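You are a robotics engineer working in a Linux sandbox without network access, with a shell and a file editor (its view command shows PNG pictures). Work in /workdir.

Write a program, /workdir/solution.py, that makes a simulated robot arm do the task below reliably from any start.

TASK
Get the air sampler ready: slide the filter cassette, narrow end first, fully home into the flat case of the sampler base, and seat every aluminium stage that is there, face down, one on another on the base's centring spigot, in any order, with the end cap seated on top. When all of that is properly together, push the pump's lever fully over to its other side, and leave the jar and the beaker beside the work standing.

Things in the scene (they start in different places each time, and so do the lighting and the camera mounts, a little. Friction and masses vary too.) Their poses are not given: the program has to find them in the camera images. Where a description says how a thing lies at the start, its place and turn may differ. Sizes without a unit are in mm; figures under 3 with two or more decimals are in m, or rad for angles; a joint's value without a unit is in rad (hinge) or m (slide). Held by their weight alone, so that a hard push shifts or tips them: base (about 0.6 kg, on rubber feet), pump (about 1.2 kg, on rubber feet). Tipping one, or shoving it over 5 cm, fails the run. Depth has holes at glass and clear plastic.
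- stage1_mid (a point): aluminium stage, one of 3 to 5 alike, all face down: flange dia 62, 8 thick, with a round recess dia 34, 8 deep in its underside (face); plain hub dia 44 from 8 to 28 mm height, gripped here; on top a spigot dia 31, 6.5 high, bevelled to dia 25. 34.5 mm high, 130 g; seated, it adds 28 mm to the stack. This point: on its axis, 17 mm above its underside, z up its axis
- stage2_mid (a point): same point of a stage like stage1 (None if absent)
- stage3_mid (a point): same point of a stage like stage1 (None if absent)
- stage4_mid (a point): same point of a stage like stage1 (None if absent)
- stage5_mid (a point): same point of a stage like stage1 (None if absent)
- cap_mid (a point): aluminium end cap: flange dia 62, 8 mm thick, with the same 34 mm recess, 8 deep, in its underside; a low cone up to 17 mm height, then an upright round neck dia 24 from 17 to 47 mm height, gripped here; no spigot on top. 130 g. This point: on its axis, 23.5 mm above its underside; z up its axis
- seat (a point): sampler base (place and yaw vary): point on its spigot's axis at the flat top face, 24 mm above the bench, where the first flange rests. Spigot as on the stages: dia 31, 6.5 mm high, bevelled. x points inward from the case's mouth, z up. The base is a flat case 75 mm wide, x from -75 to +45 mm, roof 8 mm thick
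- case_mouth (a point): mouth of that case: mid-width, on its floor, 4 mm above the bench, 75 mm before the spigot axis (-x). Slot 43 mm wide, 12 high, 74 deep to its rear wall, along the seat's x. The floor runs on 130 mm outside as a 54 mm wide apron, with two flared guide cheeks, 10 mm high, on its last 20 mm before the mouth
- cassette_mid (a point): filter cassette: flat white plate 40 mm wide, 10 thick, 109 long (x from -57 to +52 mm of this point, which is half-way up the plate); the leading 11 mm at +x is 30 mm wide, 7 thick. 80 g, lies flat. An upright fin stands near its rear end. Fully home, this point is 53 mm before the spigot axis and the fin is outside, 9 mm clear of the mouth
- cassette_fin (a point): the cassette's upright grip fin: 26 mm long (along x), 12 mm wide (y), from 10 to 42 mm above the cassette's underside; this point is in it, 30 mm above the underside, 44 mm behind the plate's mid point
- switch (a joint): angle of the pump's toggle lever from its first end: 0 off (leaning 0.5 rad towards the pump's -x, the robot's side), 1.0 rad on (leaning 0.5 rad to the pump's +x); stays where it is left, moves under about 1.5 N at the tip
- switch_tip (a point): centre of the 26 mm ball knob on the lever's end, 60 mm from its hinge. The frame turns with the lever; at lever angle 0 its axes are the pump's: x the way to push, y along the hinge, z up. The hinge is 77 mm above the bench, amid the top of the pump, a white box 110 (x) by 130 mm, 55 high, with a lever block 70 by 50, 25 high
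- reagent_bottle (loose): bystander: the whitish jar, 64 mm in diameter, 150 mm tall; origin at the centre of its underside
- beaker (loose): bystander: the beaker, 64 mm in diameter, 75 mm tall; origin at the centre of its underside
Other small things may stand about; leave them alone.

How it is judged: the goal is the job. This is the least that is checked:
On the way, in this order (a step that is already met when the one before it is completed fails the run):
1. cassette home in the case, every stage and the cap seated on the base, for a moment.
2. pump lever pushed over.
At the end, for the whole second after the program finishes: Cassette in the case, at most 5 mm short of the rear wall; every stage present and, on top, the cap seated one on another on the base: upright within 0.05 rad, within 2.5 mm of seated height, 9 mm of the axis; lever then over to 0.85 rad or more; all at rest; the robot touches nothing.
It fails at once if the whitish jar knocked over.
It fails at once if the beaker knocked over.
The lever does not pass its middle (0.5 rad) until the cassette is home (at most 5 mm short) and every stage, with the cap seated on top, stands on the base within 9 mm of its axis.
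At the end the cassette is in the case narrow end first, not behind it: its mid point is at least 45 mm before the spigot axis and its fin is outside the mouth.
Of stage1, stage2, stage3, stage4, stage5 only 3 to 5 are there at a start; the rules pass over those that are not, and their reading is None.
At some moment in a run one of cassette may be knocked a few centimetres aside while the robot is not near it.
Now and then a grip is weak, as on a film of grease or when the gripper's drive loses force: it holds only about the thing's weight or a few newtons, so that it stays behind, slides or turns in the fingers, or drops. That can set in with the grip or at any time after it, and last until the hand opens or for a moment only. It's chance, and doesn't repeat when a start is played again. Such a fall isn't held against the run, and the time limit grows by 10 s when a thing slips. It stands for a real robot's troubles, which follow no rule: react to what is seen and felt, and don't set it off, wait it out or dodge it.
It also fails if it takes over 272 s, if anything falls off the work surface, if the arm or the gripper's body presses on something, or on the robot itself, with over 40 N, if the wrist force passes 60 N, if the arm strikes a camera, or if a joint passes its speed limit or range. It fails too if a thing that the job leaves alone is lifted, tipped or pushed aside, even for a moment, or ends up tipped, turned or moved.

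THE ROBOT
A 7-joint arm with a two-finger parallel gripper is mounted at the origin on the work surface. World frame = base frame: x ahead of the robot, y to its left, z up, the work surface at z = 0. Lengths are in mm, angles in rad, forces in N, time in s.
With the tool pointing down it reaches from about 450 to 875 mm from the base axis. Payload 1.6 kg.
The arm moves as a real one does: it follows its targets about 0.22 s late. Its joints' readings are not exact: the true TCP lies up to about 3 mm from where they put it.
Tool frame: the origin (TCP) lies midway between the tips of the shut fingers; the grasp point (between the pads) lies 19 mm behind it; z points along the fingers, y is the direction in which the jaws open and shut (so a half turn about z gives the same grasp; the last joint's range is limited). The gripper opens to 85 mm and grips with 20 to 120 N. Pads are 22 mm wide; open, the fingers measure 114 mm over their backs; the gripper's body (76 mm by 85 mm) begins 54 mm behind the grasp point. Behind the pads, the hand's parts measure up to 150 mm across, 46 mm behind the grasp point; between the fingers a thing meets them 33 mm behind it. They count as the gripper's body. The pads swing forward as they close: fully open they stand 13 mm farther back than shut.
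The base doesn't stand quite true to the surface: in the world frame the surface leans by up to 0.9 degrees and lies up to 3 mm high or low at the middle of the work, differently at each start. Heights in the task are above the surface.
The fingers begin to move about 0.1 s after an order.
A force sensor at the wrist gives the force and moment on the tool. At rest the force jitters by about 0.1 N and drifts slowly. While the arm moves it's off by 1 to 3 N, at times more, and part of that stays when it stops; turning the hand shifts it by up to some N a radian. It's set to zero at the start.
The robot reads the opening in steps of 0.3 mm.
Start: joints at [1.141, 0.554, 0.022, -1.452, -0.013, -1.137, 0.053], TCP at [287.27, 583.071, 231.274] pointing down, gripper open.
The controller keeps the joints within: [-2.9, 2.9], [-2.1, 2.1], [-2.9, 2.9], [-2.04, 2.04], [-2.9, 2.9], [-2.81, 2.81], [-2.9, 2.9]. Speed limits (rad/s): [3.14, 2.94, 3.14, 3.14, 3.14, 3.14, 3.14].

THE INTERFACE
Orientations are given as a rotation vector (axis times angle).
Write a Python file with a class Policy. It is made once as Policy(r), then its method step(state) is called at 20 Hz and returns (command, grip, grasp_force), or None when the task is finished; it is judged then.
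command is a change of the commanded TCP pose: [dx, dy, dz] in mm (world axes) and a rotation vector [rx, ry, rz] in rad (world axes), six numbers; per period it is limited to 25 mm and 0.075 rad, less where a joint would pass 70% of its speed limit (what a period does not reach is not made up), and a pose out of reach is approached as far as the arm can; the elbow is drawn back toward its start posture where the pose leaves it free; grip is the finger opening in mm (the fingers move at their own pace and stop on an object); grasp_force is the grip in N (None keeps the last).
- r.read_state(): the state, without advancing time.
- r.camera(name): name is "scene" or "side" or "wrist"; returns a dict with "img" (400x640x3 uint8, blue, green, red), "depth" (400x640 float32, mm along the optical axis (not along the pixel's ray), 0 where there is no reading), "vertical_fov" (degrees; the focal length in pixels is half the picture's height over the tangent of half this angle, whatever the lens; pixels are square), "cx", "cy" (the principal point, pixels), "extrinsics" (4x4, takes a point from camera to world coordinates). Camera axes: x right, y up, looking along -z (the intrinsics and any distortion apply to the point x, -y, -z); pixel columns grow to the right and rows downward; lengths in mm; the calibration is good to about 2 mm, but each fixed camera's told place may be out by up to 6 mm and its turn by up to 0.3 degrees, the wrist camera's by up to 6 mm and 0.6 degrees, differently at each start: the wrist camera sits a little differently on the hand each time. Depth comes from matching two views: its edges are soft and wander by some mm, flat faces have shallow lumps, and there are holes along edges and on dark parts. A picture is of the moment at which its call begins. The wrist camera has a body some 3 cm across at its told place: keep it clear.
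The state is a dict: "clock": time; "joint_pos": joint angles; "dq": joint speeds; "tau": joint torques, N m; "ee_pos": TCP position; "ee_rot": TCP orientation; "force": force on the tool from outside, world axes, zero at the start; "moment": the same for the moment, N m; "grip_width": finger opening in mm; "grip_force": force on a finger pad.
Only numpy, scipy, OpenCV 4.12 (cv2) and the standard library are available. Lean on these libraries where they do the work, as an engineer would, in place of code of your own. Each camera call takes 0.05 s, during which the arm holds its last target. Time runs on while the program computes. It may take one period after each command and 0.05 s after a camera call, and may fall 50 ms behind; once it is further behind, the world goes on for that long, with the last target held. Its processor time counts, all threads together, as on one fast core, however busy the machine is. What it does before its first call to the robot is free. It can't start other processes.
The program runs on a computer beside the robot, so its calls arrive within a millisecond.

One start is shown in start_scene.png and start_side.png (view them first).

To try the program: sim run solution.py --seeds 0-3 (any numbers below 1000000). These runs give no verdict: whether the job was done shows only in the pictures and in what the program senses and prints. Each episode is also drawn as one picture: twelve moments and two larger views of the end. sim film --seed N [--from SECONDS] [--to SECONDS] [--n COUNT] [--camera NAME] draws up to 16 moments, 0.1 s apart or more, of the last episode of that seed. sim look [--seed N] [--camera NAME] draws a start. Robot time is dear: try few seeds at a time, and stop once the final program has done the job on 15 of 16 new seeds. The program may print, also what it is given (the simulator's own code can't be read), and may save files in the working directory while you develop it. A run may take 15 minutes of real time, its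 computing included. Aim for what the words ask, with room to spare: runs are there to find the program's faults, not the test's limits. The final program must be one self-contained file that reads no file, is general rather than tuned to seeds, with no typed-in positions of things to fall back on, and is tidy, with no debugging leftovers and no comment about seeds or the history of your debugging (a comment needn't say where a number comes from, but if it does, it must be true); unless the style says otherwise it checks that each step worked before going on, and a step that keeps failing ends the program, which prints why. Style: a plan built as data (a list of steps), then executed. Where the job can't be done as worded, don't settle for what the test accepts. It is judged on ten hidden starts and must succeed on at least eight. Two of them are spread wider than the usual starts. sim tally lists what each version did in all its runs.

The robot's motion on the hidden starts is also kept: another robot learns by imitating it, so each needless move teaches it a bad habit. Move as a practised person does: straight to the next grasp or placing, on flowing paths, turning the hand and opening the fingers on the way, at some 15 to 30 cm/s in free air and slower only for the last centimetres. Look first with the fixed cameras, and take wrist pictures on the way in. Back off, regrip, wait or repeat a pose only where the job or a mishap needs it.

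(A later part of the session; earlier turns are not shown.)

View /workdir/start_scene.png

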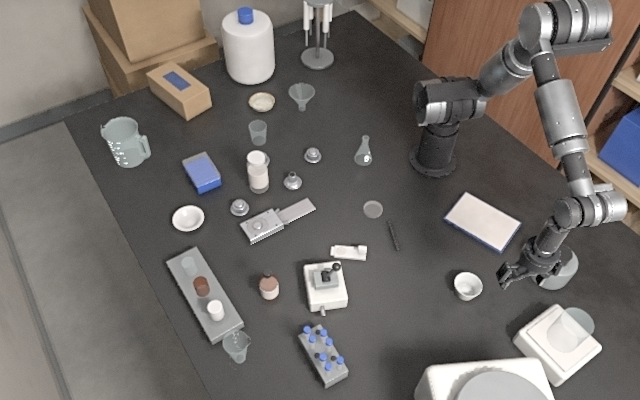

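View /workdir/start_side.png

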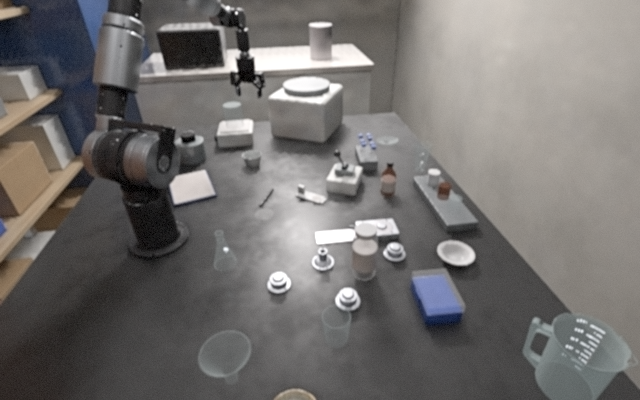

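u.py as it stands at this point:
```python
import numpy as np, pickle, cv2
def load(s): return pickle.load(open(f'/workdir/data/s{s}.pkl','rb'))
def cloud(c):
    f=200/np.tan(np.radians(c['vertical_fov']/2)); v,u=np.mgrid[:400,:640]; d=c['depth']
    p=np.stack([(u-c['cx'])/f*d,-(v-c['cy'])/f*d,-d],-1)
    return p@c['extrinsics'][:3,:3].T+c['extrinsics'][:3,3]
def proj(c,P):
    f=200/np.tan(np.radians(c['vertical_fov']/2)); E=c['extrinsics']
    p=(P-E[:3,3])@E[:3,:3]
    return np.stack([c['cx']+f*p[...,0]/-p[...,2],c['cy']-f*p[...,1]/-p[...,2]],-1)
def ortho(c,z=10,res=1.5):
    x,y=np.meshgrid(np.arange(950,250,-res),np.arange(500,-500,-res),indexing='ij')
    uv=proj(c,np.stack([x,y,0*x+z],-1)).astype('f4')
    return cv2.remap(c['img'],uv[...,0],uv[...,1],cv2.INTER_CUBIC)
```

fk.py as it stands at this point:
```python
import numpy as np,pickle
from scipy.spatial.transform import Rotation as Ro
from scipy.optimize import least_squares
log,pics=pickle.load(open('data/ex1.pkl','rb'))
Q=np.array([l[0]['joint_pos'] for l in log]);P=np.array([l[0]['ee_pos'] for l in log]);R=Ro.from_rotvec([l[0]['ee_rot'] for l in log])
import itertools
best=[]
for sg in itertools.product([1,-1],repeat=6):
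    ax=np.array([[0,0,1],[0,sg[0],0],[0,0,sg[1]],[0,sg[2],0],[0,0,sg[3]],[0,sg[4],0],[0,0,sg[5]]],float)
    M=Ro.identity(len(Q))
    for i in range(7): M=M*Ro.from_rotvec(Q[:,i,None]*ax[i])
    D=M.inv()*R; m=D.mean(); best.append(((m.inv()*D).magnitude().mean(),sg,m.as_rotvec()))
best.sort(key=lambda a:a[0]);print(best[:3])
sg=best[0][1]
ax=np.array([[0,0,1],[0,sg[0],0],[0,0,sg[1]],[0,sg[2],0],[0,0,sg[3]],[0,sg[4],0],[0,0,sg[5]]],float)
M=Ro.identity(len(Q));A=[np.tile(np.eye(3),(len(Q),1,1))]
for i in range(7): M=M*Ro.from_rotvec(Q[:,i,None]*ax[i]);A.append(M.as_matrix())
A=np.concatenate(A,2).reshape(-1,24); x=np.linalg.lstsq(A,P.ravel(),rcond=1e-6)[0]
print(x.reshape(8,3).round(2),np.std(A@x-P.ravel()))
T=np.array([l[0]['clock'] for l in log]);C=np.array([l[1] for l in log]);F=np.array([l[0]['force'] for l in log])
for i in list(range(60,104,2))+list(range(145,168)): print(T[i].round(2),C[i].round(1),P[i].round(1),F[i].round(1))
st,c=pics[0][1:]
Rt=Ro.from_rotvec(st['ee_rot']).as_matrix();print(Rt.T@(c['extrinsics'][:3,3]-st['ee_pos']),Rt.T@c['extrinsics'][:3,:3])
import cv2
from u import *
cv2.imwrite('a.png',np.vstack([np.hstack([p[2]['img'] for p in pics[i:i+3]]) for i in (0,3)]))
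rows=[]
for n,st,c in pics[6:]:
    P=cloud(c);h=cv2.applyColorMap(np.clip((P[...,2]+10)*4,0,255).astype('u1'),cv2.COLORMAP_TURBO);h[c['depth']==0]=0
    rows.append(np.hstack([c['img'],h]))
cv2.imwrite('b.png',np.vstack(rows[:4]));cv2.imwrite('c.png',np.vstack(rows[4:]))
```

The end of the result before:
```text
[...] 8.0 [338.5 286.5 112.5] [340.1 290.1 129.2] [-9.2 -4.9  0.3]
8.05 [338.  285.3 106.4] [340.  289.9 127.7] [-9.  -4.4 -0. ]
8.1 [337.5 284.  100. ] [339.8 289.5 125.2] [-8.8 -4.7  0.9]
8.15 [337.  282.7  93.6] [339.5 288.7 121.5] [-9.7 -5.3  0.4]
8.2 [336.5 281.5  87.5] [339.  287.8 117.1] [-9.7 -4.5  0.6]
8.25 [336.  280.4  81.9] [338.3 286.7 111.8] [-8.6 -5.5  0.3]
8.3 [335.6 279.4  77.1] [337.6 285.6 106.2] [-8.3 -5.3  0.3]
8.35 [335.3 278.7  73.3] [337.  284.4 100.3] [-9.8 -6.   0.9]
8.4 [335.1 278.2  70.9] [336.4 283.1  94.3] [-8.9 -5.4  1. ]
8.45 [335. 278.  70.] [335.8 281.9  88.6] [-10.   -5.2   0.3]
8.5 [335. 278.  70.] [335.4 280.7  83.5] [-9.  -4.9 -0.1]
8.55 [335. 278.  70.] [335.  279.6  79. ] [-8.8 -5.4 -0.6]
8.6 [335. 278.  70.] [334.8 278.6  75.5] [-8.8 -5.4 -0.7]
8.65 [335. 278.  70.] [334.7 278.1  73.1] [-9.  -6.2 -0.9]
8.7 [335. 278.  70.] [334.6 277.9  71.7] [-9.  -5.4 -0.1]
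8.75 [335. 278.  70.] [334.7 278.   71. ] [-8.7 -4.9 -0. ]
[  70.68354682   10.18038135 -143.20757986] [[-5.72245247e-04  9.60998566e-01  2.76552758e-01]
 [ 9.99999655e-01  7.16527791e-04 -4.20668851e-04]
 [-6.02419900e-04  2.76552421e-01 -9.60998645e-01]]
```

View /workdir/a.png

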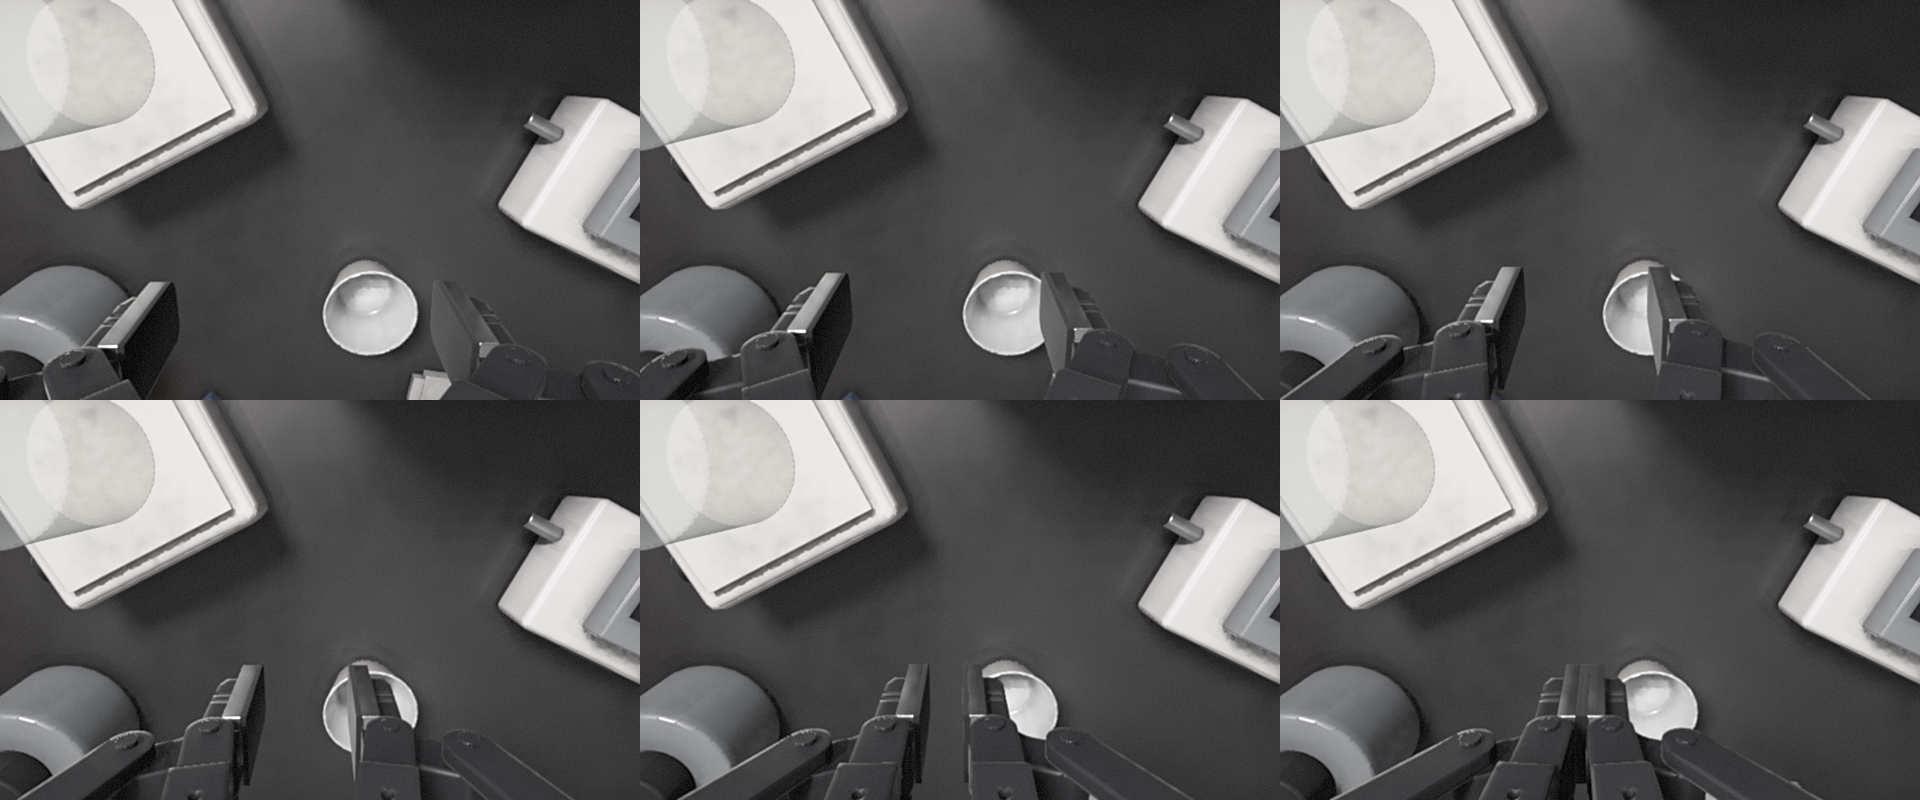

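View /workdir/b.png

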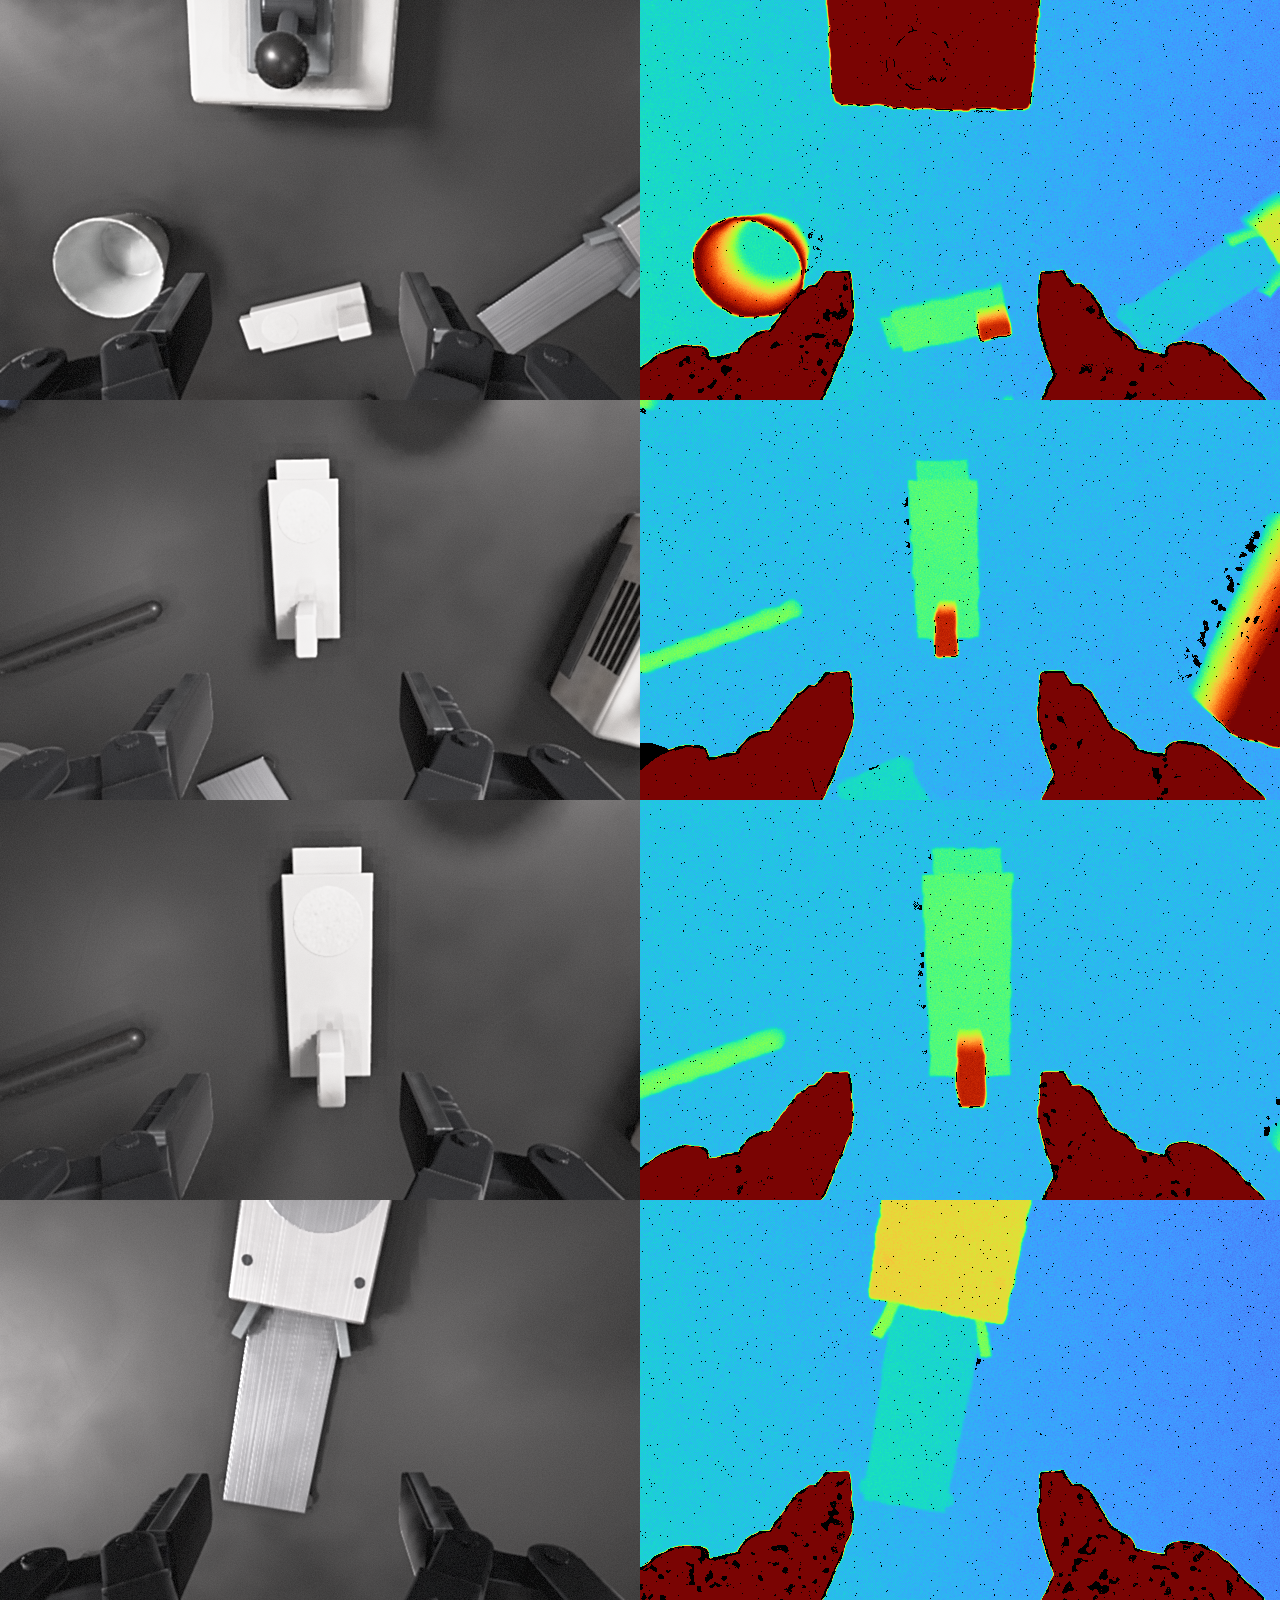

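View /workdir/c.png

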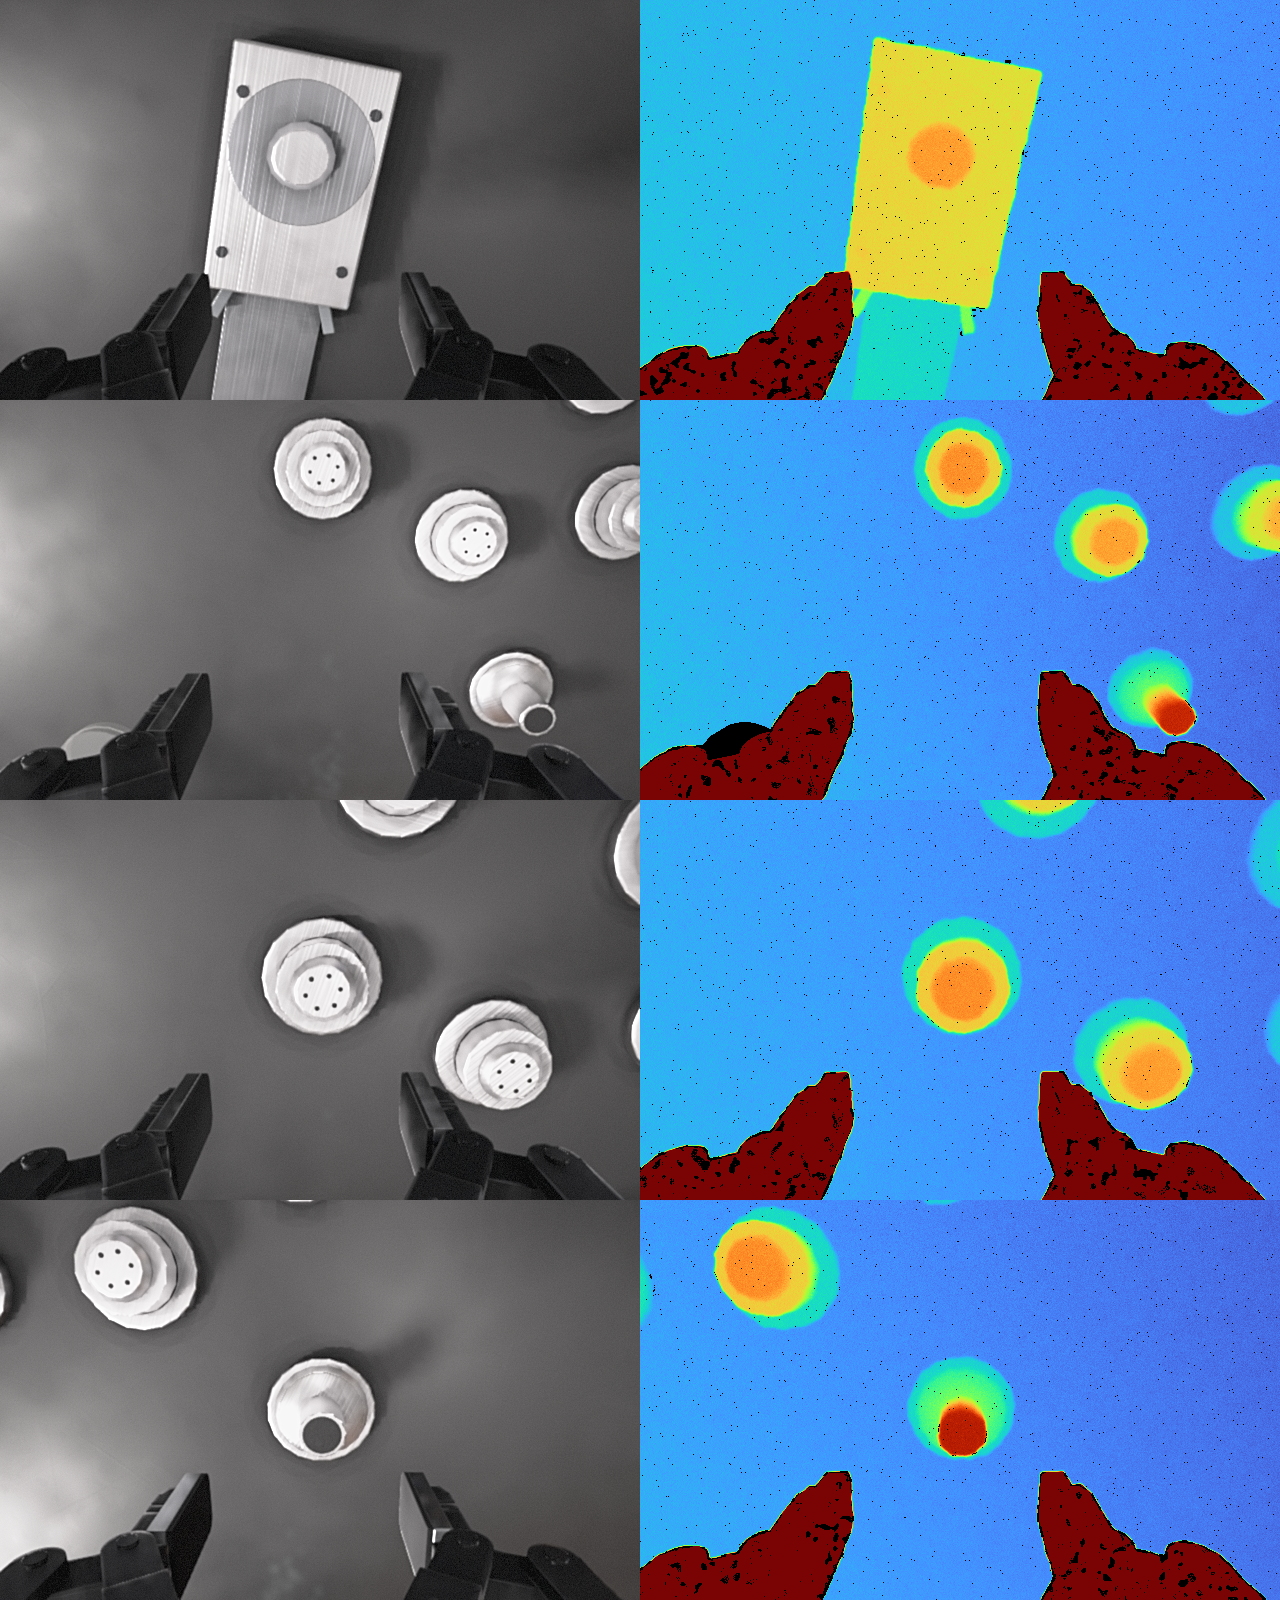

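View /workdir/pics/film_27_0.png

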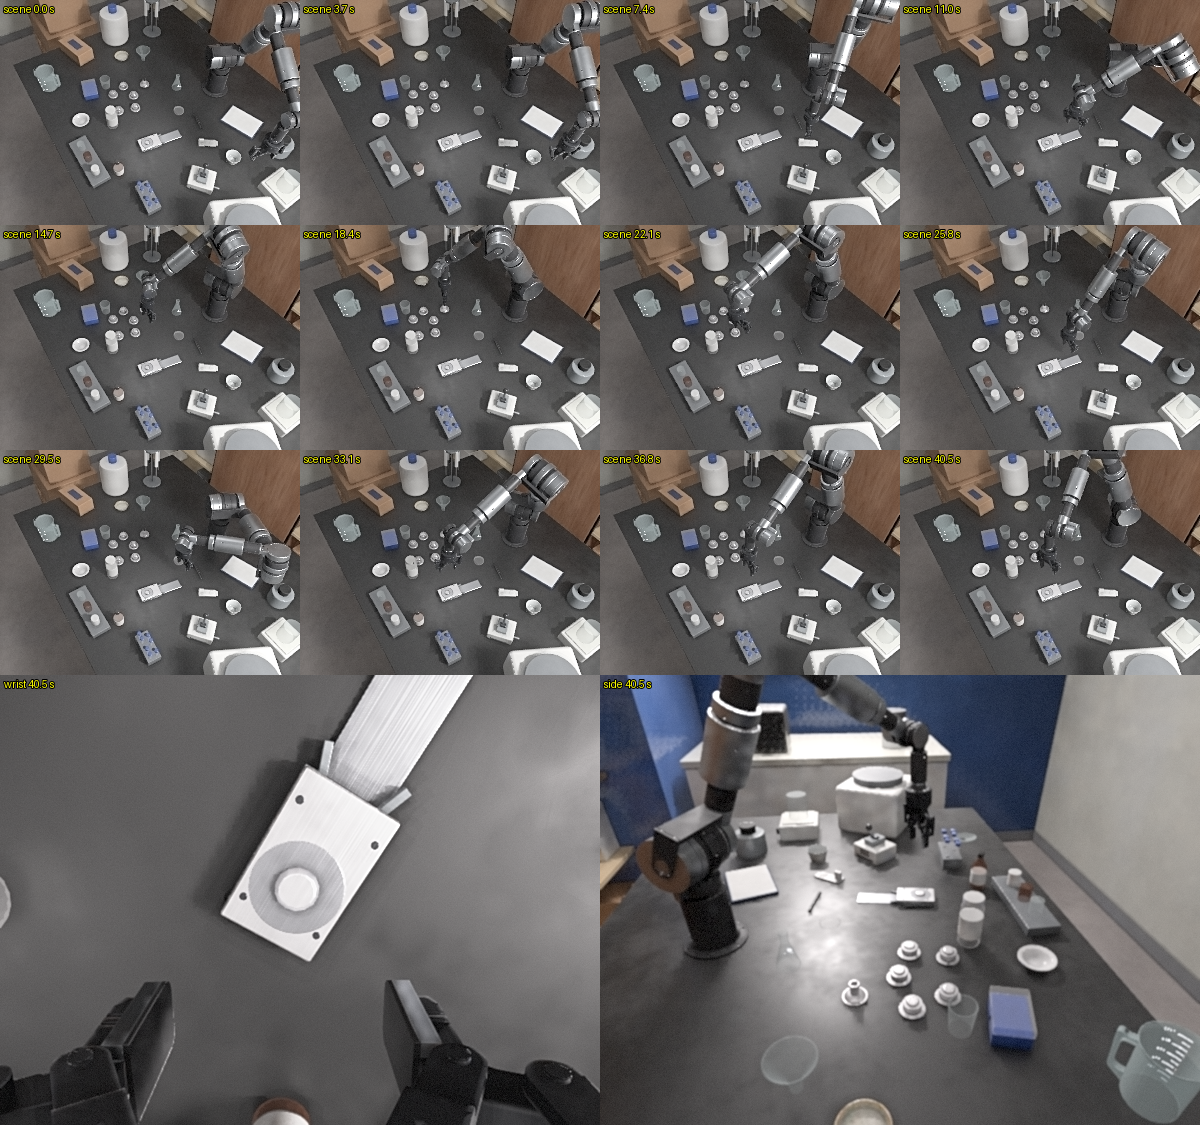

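```bash
cd /workdir; cat > t1.py <<'E'
from u import *
from scipy.spatial.transform import Rotation as Ro
def plane(P,ok):
    Q=P[ok&(abs(P[...,2])<25)&(np.hypot(P[...,0],P[...,1])<900)&(P[...,0]>200)]
    A=np.c_[Q[:,0]-550,Q[:,1],np.ones(len(Q))];m=np.ones(len(Q),bool)
    for t in (10,6,4,4,4):
        c=np.linalg.lstsq(A[m],Q[m,2],rcond=None)[0];m=abs(A@c-Q[:,2])<t
    return c,np.std((A@c-Q[:,2])[m])
ims=[]
for s in range(24):
    d=load(s);out=[];row=[]
    for n in('scene','side','wrist'):
        P=cloud(d[n]);ok=d[n]['depth']>0;c,sd=plane(P,ok);out.append(f'{np.degrees(c[:2]).round(2)} {c[2]:.1f} {sd:.1f}')
        if n!='wrist' and s in(0,1,13,15):
            h=P[...,2]-c[0]*(P[...,0]-550)-c[1]*P[...,1]-c[2]
            v=cv2.applyColorMap(np.clip((h+10)*4,0,255).astype('u1'),cv2.COLORMAP_TURBO);v[~ok]=0
            row.append(cv2.resize(v[110:370,180:500] if n=='scene' else v[110:370,190:510],None,fx=3,fy=3,interpolation=0))
    if row: ims.append(np.hstack(row))
    m=(d['scene']['depth']>0)&(d['scene2']['depth']>0)
    print(s,*out,np.median(abs(d['scene']['depth']-d['scene2']['depth'])[m]).round(2),sep=' | ')
cv2.imwrite('a.png',np.vstack(ims[:2]));cv2.imwrite('b.png',np.vstack(ims[2:]))
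ims=[]
for s in range(6):
    d=load(s);c=d['wrist'];st=d['state'];P=(cloud(c)-st['ee_pos'])@Ro.from_rotvec(st['ee_rot']).as_matrix()
    Q=P[(c['depth']>0)&(c['depth']<170)]
    im=np.zeros((330,1800,3),'u1')
    for g in range(-60,61,10):
        im[:,int(450+g*6)]=60; 
    for g in range(-30,31,10): im[:,int(1150+g*6)]=60;im[:,int(1550+g*6)]=60
    for g in range(0,51,10): im[int(10+g*6)]=60
    for x,y,z in Q:
        r=int(10-z*6)
        if 0<=r<330 and abs(y)<70 and abs(x)<30:
            im[r,int(450+y*6)]=(0,255,255); im[r,int((1150 if y<0 else 1550)+x*6)]=(0,255,0)
    ims.append(im)
cv2.imwrite('c.png',np.vstack(ims))
E
python3 t1.py
```

View /workdir/b.png

View /workdir/c.png

```text
0 | [-0.26  0.68] 7.3 2.1 | [-0.28  0.69] 0.9 1.7 | [-0.64  0.46] -0.1 0.9 | 4.81
1 | [-0.67  0.1 ] -4.9 2.1 | [-0.86 -0.02] -5.9 1.7 | [-1.04 -0.25] 1.2 0.9 | 4.57
2 | [0.09 0.85] -9.8 2.2 | [0.41 0.77] 0.3 1.7 | [0.26 0.36] -0.2 0.9 | 4.9
3 | [0.98 0.15] -1.1 2.1 | [0.9  0.02] -7.9 1.6 | [0.4 0.1] 0.0 0.9 | 4.82
4 | [-0.65 -0.06] 6.2 2.2 | [-0.66  0.07] 4.0 1.7 | [-0.83 -0.39] -2.7 0.9 | 4.78
5 | [-0.18  0.62] 2.1 2.1 | [0.09 0.95] 3.1 1.7 | [-0.1  0.6] -3.8 0.9 | 4.83
6 | [-0.46  0.16] 0.1 2.1 | [-0.38  0.19] 6.2 1.7 | [-1.   -0.06] 5.6 0.9 | 4.49
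7 | [0.14 0.74] 1.2 2.1 | [0.4  0.76] 1.5 1.7 | [0.2 0.2] 6.3 0.9 | 4.67
8 | [-0.18 -0.28] 0.8 2.1 | [-0.39 -0.16] 0.3 1.7 | [-0.21 -0.42] 4.6 0.9 | 4.57
9 | [-0.54 -0.08] -4.4 2.1 | [-0.67 -0.01] 1.2 1.7 | [-0.46 -0.15] -2.0 0.9 | 4.74
10 | [-0.37  0.45] -0.6 2.1 | [-0.77  0.6 ] 6.7 1.7 | [-1.    0.32] -3.6 0.9 | 4.72
11 | [ 0.28 -0.4 ] -7.4 2.1 | [ 0.32 -0.14] 1.2 1.7 | [ 0.6  -0.71] 1.1 0.9 | 4.8
12 | [ 0.73 -0.6 ] -1.2 2.1 | [ 0.51 -0.42] 1.6 1.7 | [ 0.14 -0.49] 2.6 0.9 | 4.95
13 | [-0.4   0.19] -1.4 2.1 | [-0.81  0.29] 3.4 1.7 | [-0.24  0.28] 2.9 0.8 | 4.82
14 | [ 0.47 -0.09] -2.1 2.1 | [ 0.48 -0.35] -3.4 1.7 | [ 0.08 -0.22] -1.7 0.9 | 4.77
15 | [0.18 0.87] -6.9 2.1 | [0.06 0.71] -4.3 1.7 | [-0.42  0.16] 4.1 0.9 | 4.65
16 | [-0.17 -0.12] -4.9 2.1 | [ 0.06 -0.32] 3.8 1.7 | [-0.19 -0.69] 6.9 0.9 | 4.81
17 | [0.24 0.62] 0.2 2.1 | [0.25 0.61] 2.0 1.7 | [0.29 0.45] 7.8 0.9 | 4.7
18 | [0.8  0.26] -2.6 2.1 | [0.75 0.44] 8.8 1.7 | [0.59 0.01] 7.3 0.9 | 4.7
19 | [0.32 0.46] 4.0 2.1 | [0.64 0.5 ] -0.8 1.7 | [0.52 0.67] -2.0 0.8 | 4.7
20 | [ 0.69 -0.64] 1.6 2.1 | [ 0.63 -0.61] 0.2 1.7 | [ 0.04 -0.87] 4.1 0.9 | 4.78
21 | [-0.7  -0.23] 2.7 2.1 | [-0.86 -0.31] -2.5 1.7 | [-0.56 -0.62] 4.4 0.9 | 4.64
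22 | [-0.44 -0.15] -5.6 2.2 | [-0.5  -0.05] 2.0 1.7 | [-0.32 -0.17] -4.9 0.9 | 4.96
23 | [ 0.26 -0.4 ] 0.7 2.1 | [ 0.07 -0.37] 1.7 1.7 | [ 0.22 -0.95] 12.5 0.9 | 4.88
```

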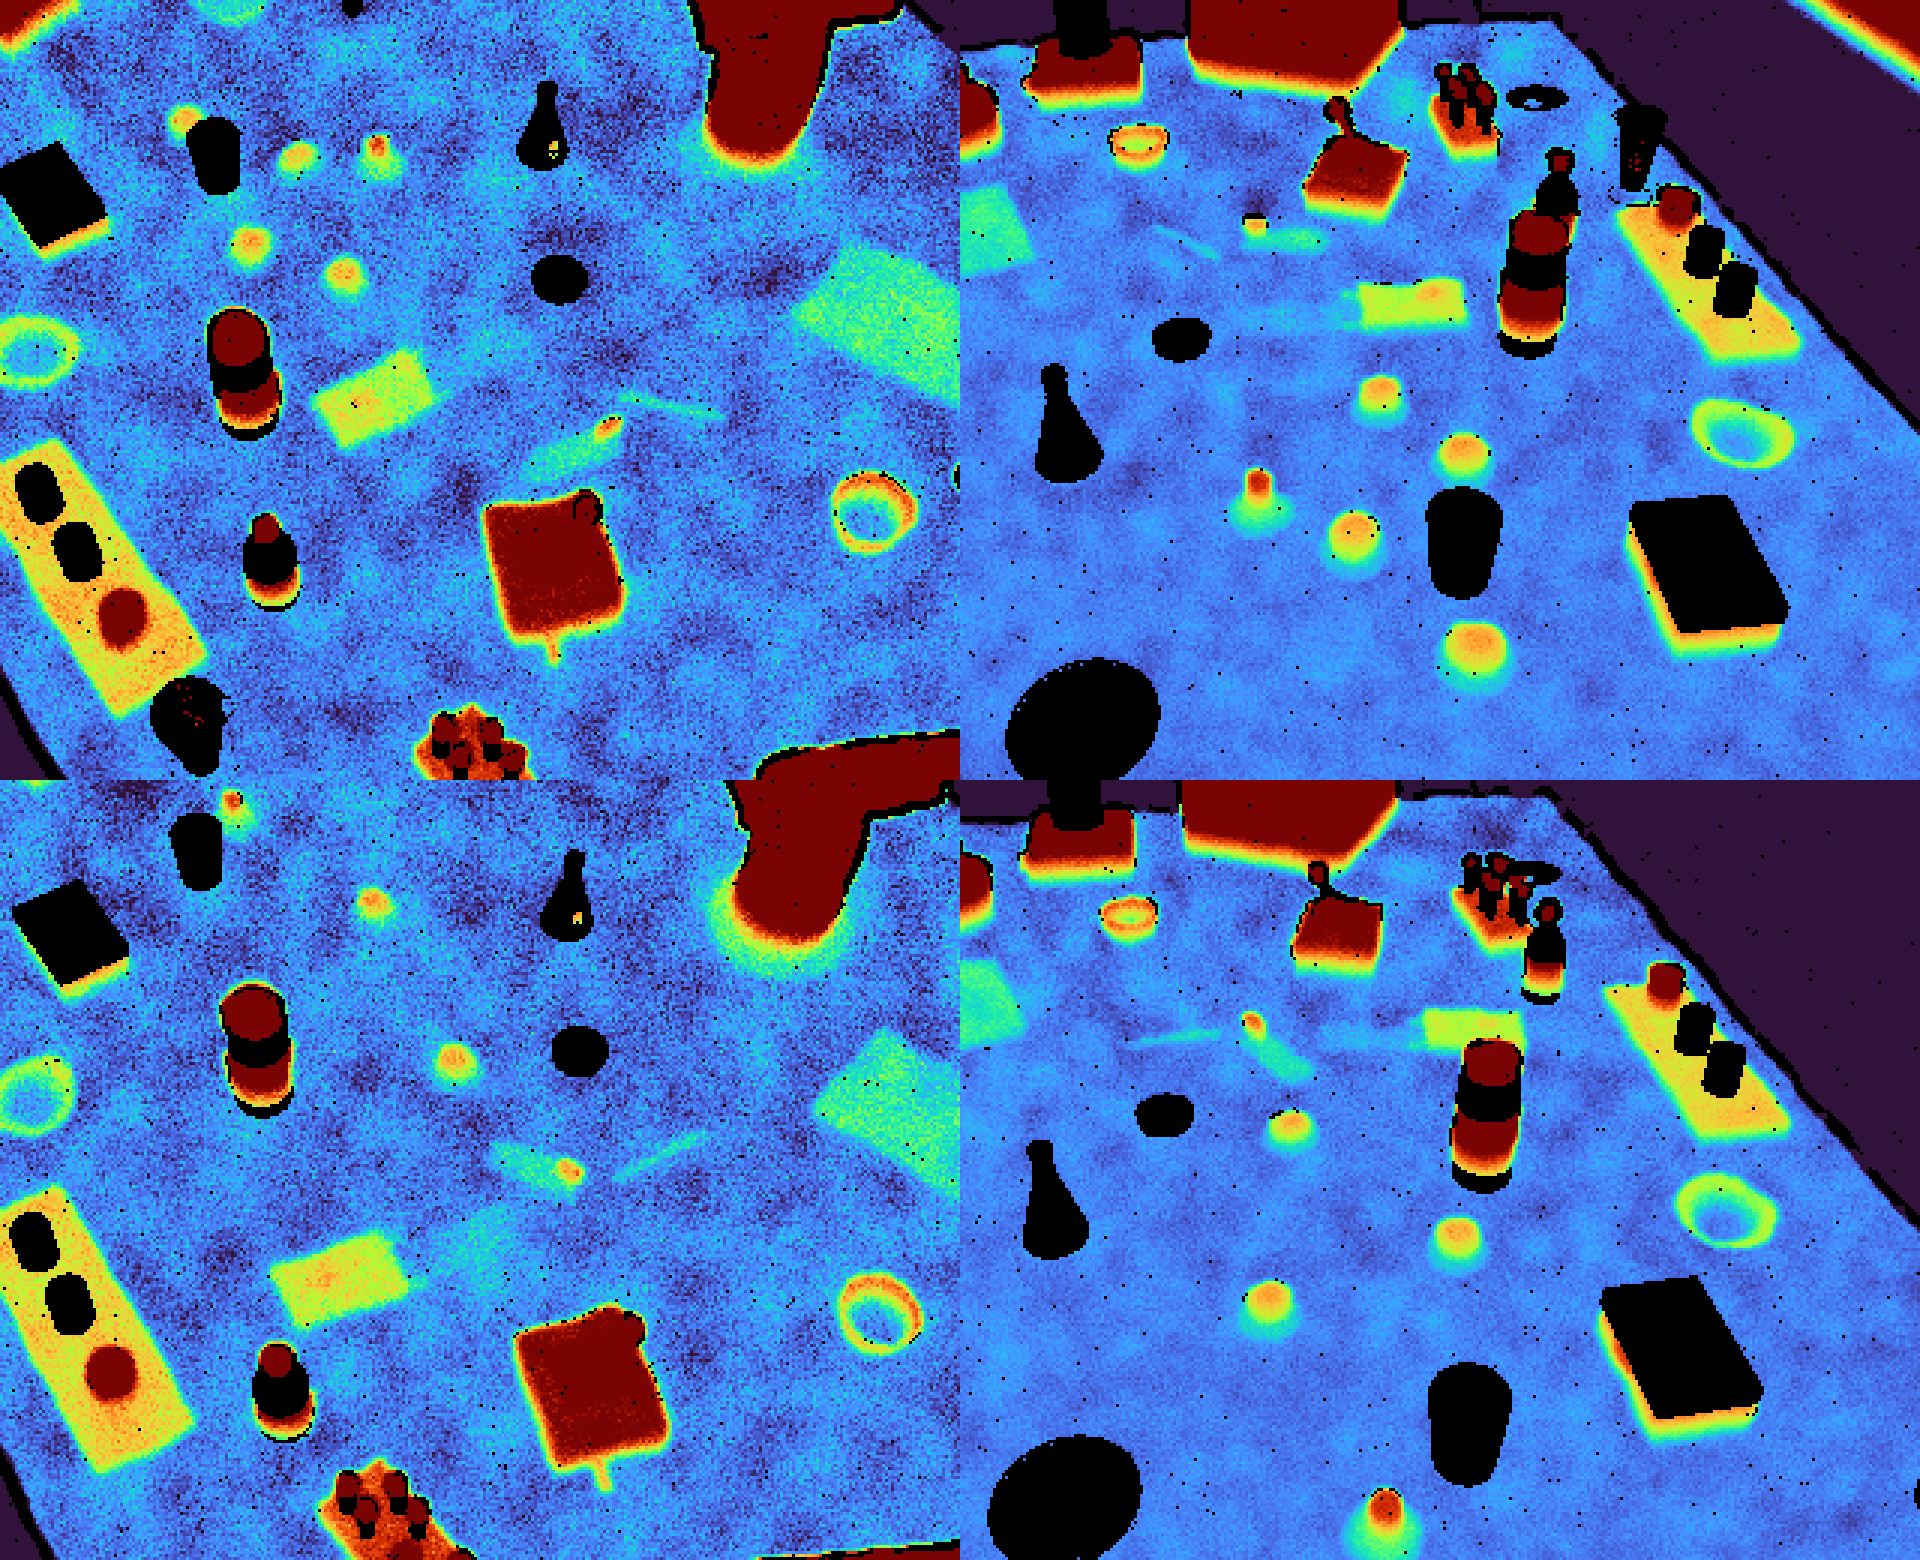

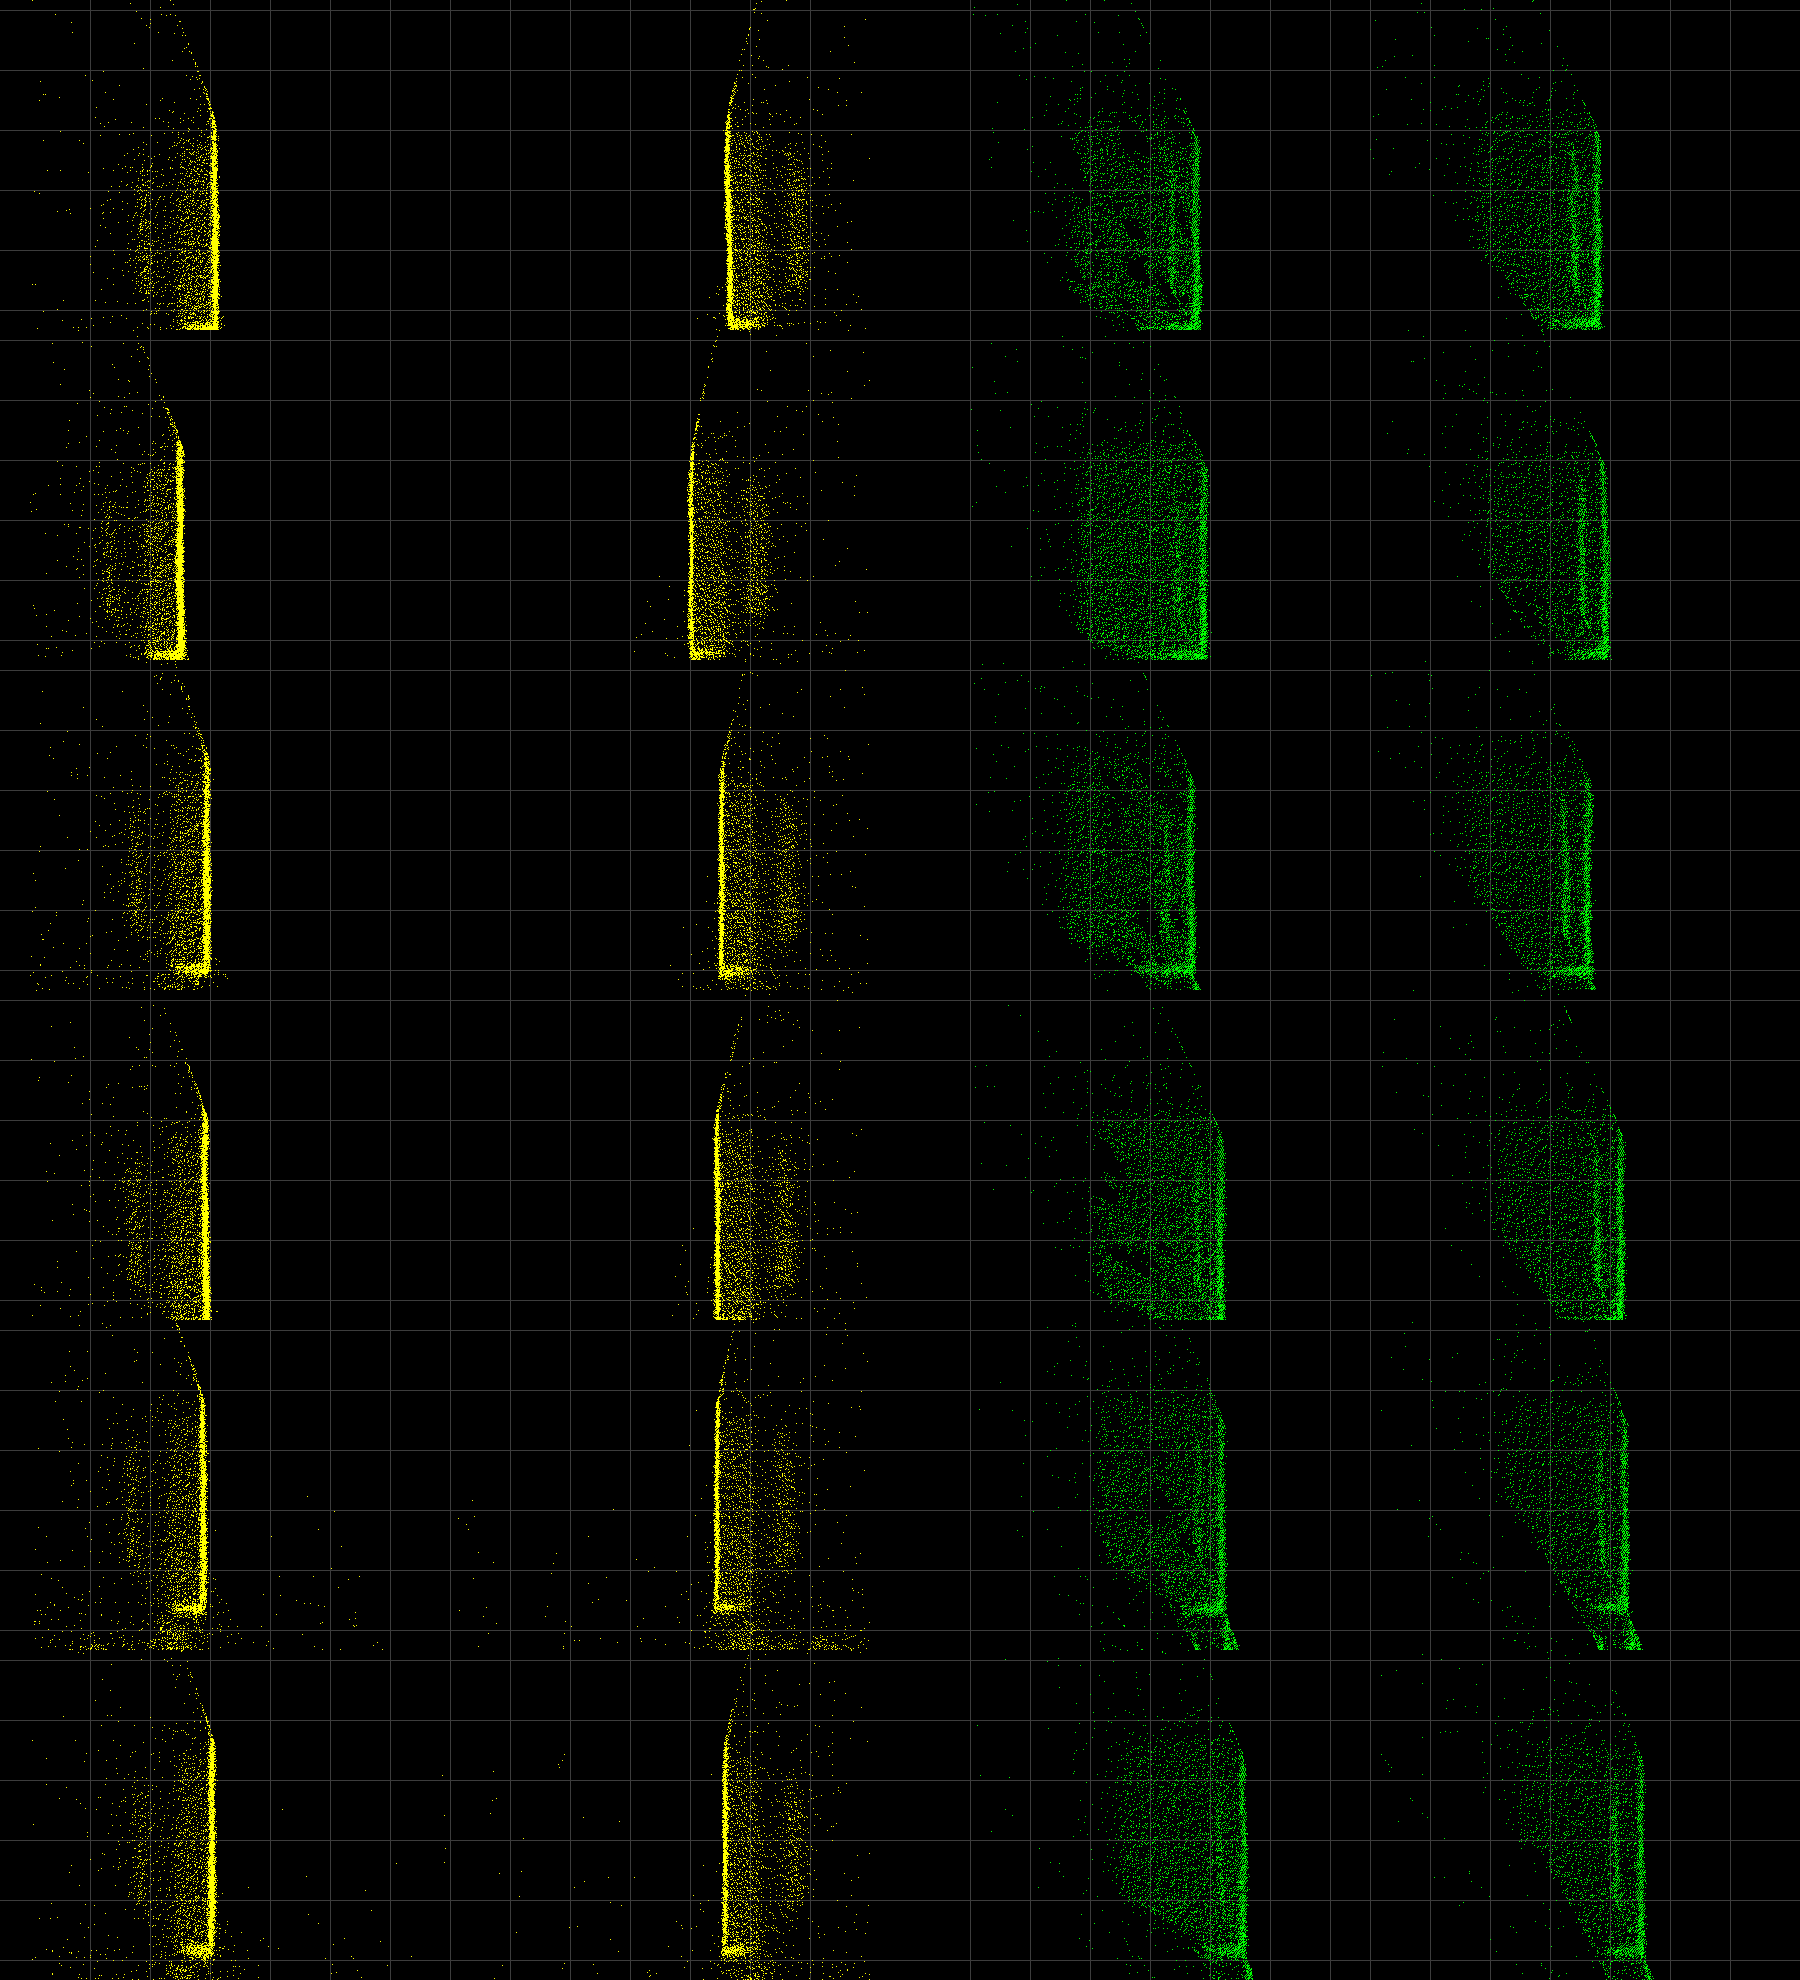

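```bash
cd /workdir; cat > t2.py <<'E'
from u import *
from scipy.spatial.transform import Rotation as Ro
from scipy.optimize import least_squares
from scipy.signal import lfilter
log,pics=pickle.load(open('data/ex1.pkl','rb'))
T=np.array([l[0]['clock'] for l in log]);C=np.array([l[1] for l in log]);P=np.array([l[0]['ee_pos'] for l in log])
k=np.round(T/.05).astype(int); print(np.unique(np.diff(k),return_counts=True), abs(T/.05-k).max())
U=C[np.searchsorted(k,np.arange(k[-1]+1),side='right')-1]
m=(T<26)&(T>3)
A=np.stack([U[np.maximum(k[m]-j,0)] for j in range(1,13)],-1).reshape(-1,12)
w=np.linalg.lstsq(np.r_[A,30*np.eye(12)],np.r_[P[m].ravel(),np.zeros(12)],rcond=None)[0];print(w.round(3),w.sum(),np.std(A@w-P[m].ravel()))
def f(x):
    u=np.repeat(U-U[0],10,0)
    for a in x[1:]:
        b=np.exp(-.005/a);u=lfilter([1-b],[1,-b],u,axis=0)
    t=np.arange(len(u))*.005+.005
    return np.stack([np.interp(T[m]-x[0],t,u[:,i])+U[0,i] for i in range(3)],1)-P[m]
for x0 in ([.1,.1],[.05,.1,.05]):
    r=least_squares(lambda x:f(x).ravel(),x0);print(r.x,np.std(r.fun),abs(r.fun).max())
exec(open('t1.py').read().split('ims=[]')[0])
for n,st,c in pics[5:]:
    pl,sd=plane(cloud(c),c['depth']>0);print(n,np.degrees(pl[:2]).round(2),(pl[2]+pl[0]*(st['ee_pos'][0]-550)+pl[1]*st['ee_pos'][1]-(-.26*(st['ee_pos'][0]-550)+.68*st['ee_pos'][1])/57.3).round(1),sd.round(2))
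def mode(v,c,w):
    h,e=np.histogram(v,np.arange(c-w,c+w,.2));x=e[np.argmax(np.convolve(h,np.ones(4),'same'))]
    for i in range(3): x=v[abs(v-x)<.6].mean()
    return x
o=[]
for s in range(24):
    d=load(s);c=d['wrist'];st=d['state'];P=(cloud(c)-st['ee_pos'])@Ro.from_rotvec(st['ee_rot']).as_matrix()
    Q=P[(c['depth']>0)&(c['depth']<170)];row=[]
    for sg in(-1,1):
        M=Q[(abs(Q[:,2]+32)<9)&(Q[:,1]*sg>30)];y=mode(M[:,1],sg*42.7,9);M=M[abs((M[:,1]-y)*sg-3.5)<2.5];x=mode(M[:,0],11,9)
        M=Q[(abs((Q[:,1]-y)*sg-3.5)<2.5)&(abs(x-4-Q[:,0])<3)];z=mode(M[:,2],-50,9);row+=[x,y,z]
    o.append(row)
o=np.array(o);print(np.c_[(o[:,:3]+o[:,3:])/2,o[:,3:]-o[:,:3]].round(2));print(o.mean(0))
E
python3 t2.py
```

```text
(array([1, 2]), array([755,  14])) 1.1368683772161603e-13
[-0.019  0.09   0.161  0.194  0.191  0.159  0.109  0.055  0.01  -0.01
  0.003  0.058] 1.0002446769046283 0.5611182589550462
[0.12591502 0.11245466] 0.5542630314630937 2.5396634821498765
[0.12521602 0.11245473 0.00237576] 0.5542636897357522 2.5397047857326243
g0 [-0.64  0.48] -0.6 0.85
pump [-0.6   0.63] 1.0 0.98
cas [-0.36 -0.03] 1.4 0.76
cas2 [-0.35 -0.  ] 1.8 0.68
base [-0.19  0.95] 2.8 0.88
base2 [-0.42  0.97] 3.2 0.89
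st [-0.22  0.98] 3.3 0.74
st2 [-0.22  0.98] 3.7 0.7
cap [0.05 1.  ] 3.7 0.7
[[ 7.790e+00  3.610e+00 -5.273e+01  3.100e-01  8.561e+01  6.500e-01]
 [ 9.000e+00 -2.390e+00 -5.245e+01  2.900e-01  8.523e+01  3.800e-01]
 [ 6.480e+00  2.350e+00 -5.008e+01 -5.900e-01  8.586e+01 -4.600e-01]
 [ 1.176e+01  1.870e+00 -5.390e+01  3.000e-02  8.543e+01  3.000e-01]
 [ 1.223e+01  1.710e+00 -4.627e+01  5.800e-01  8.563e+01  2.500e-01]
 [ 1.537e+01  3.100e+00 -4.833e+01 -4.300e-01  8.558e+01 -1.200e-01]
 [ 1.098e+01  3.390e+00 -5.557e+01  1.800e-01  8.560e+01  3.800e-01]
 [ 1.107e+01 -1.900e-01 -5.242e+01  5.000e-01  8.553e+01 -3.400e-01]
 [ 9.820e+00 -5.800e-01 -5.255e+01 -5.300e-01  8.531e+01 -2.800e-01]
 [ 1.102e+01  3.980e+00 -5.275e+01  5.000e-02  8.542e+01 -4.300e-01]
 [ 7.850e+00 -2.070e+00 -4.851e+01  1.000e-01  8.528e+01  5.900e-01]
 [ 6.620e+00  3.140e+00 -4.928e+01 -2.000e-02  8.527e+01 -8.500e-01]
 [ 1.318e+01  1.260e+00 -5.487e+01 -2.800e-01  8.567e+01  5.800e-01]
 [ 1.094e+01  4.560e+00 -5.401e+01 -2.400e-01  8.536e+01 -6.500e-01]
 [ 8.660e+00  3.100e+00 -5.234e+01 -9.000e-02  8.548e+01  4.600e-01]
 [ 1.240e+01 -3.790e+00 -5.524e+01 -2.700e-01  8.519e+01  7.000e-01]
 [ 8.020e+00  4.400e-01 -5.412e+01 -1.600e-01  8.583e+01 -1.200e-01]
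 [ 1.478e+01  5.500e-01 -5.506e+01 -3.800e-01  8.526e+01 -3.700e-01]
 [ 8.110e+00  2.530e+00 -5.551e+01 -5.600e-01  8.517e+01  1.200e-01]
 [ 9.730e+00 -1.390e+00 -5.155e+01 -8.600e-01  8.523e+01 -1.000e-01]
 [ 1.151e+01  1.930e+00 -5.349e+01  1.200e-01  8.553e+01  6.600e-01]
 [ 1.291e+01  1.700e+00 -5.247e+01  6.000e-02  8.565e+01 -5.400e-01]
 [ 8.780e+00  2.340e+00 -4.935e+01  2.100e-01  8.547e+01 -5.000e-02]
 [ 1.024e+01  2.080e+00 -5.621e+01 -4.500e-01  8.537e+01 -8.000e-02]]
[ 10.43531596 -41.34345522 -52.47502819  10.33395829  44.11353266
 -52.44780214]
```

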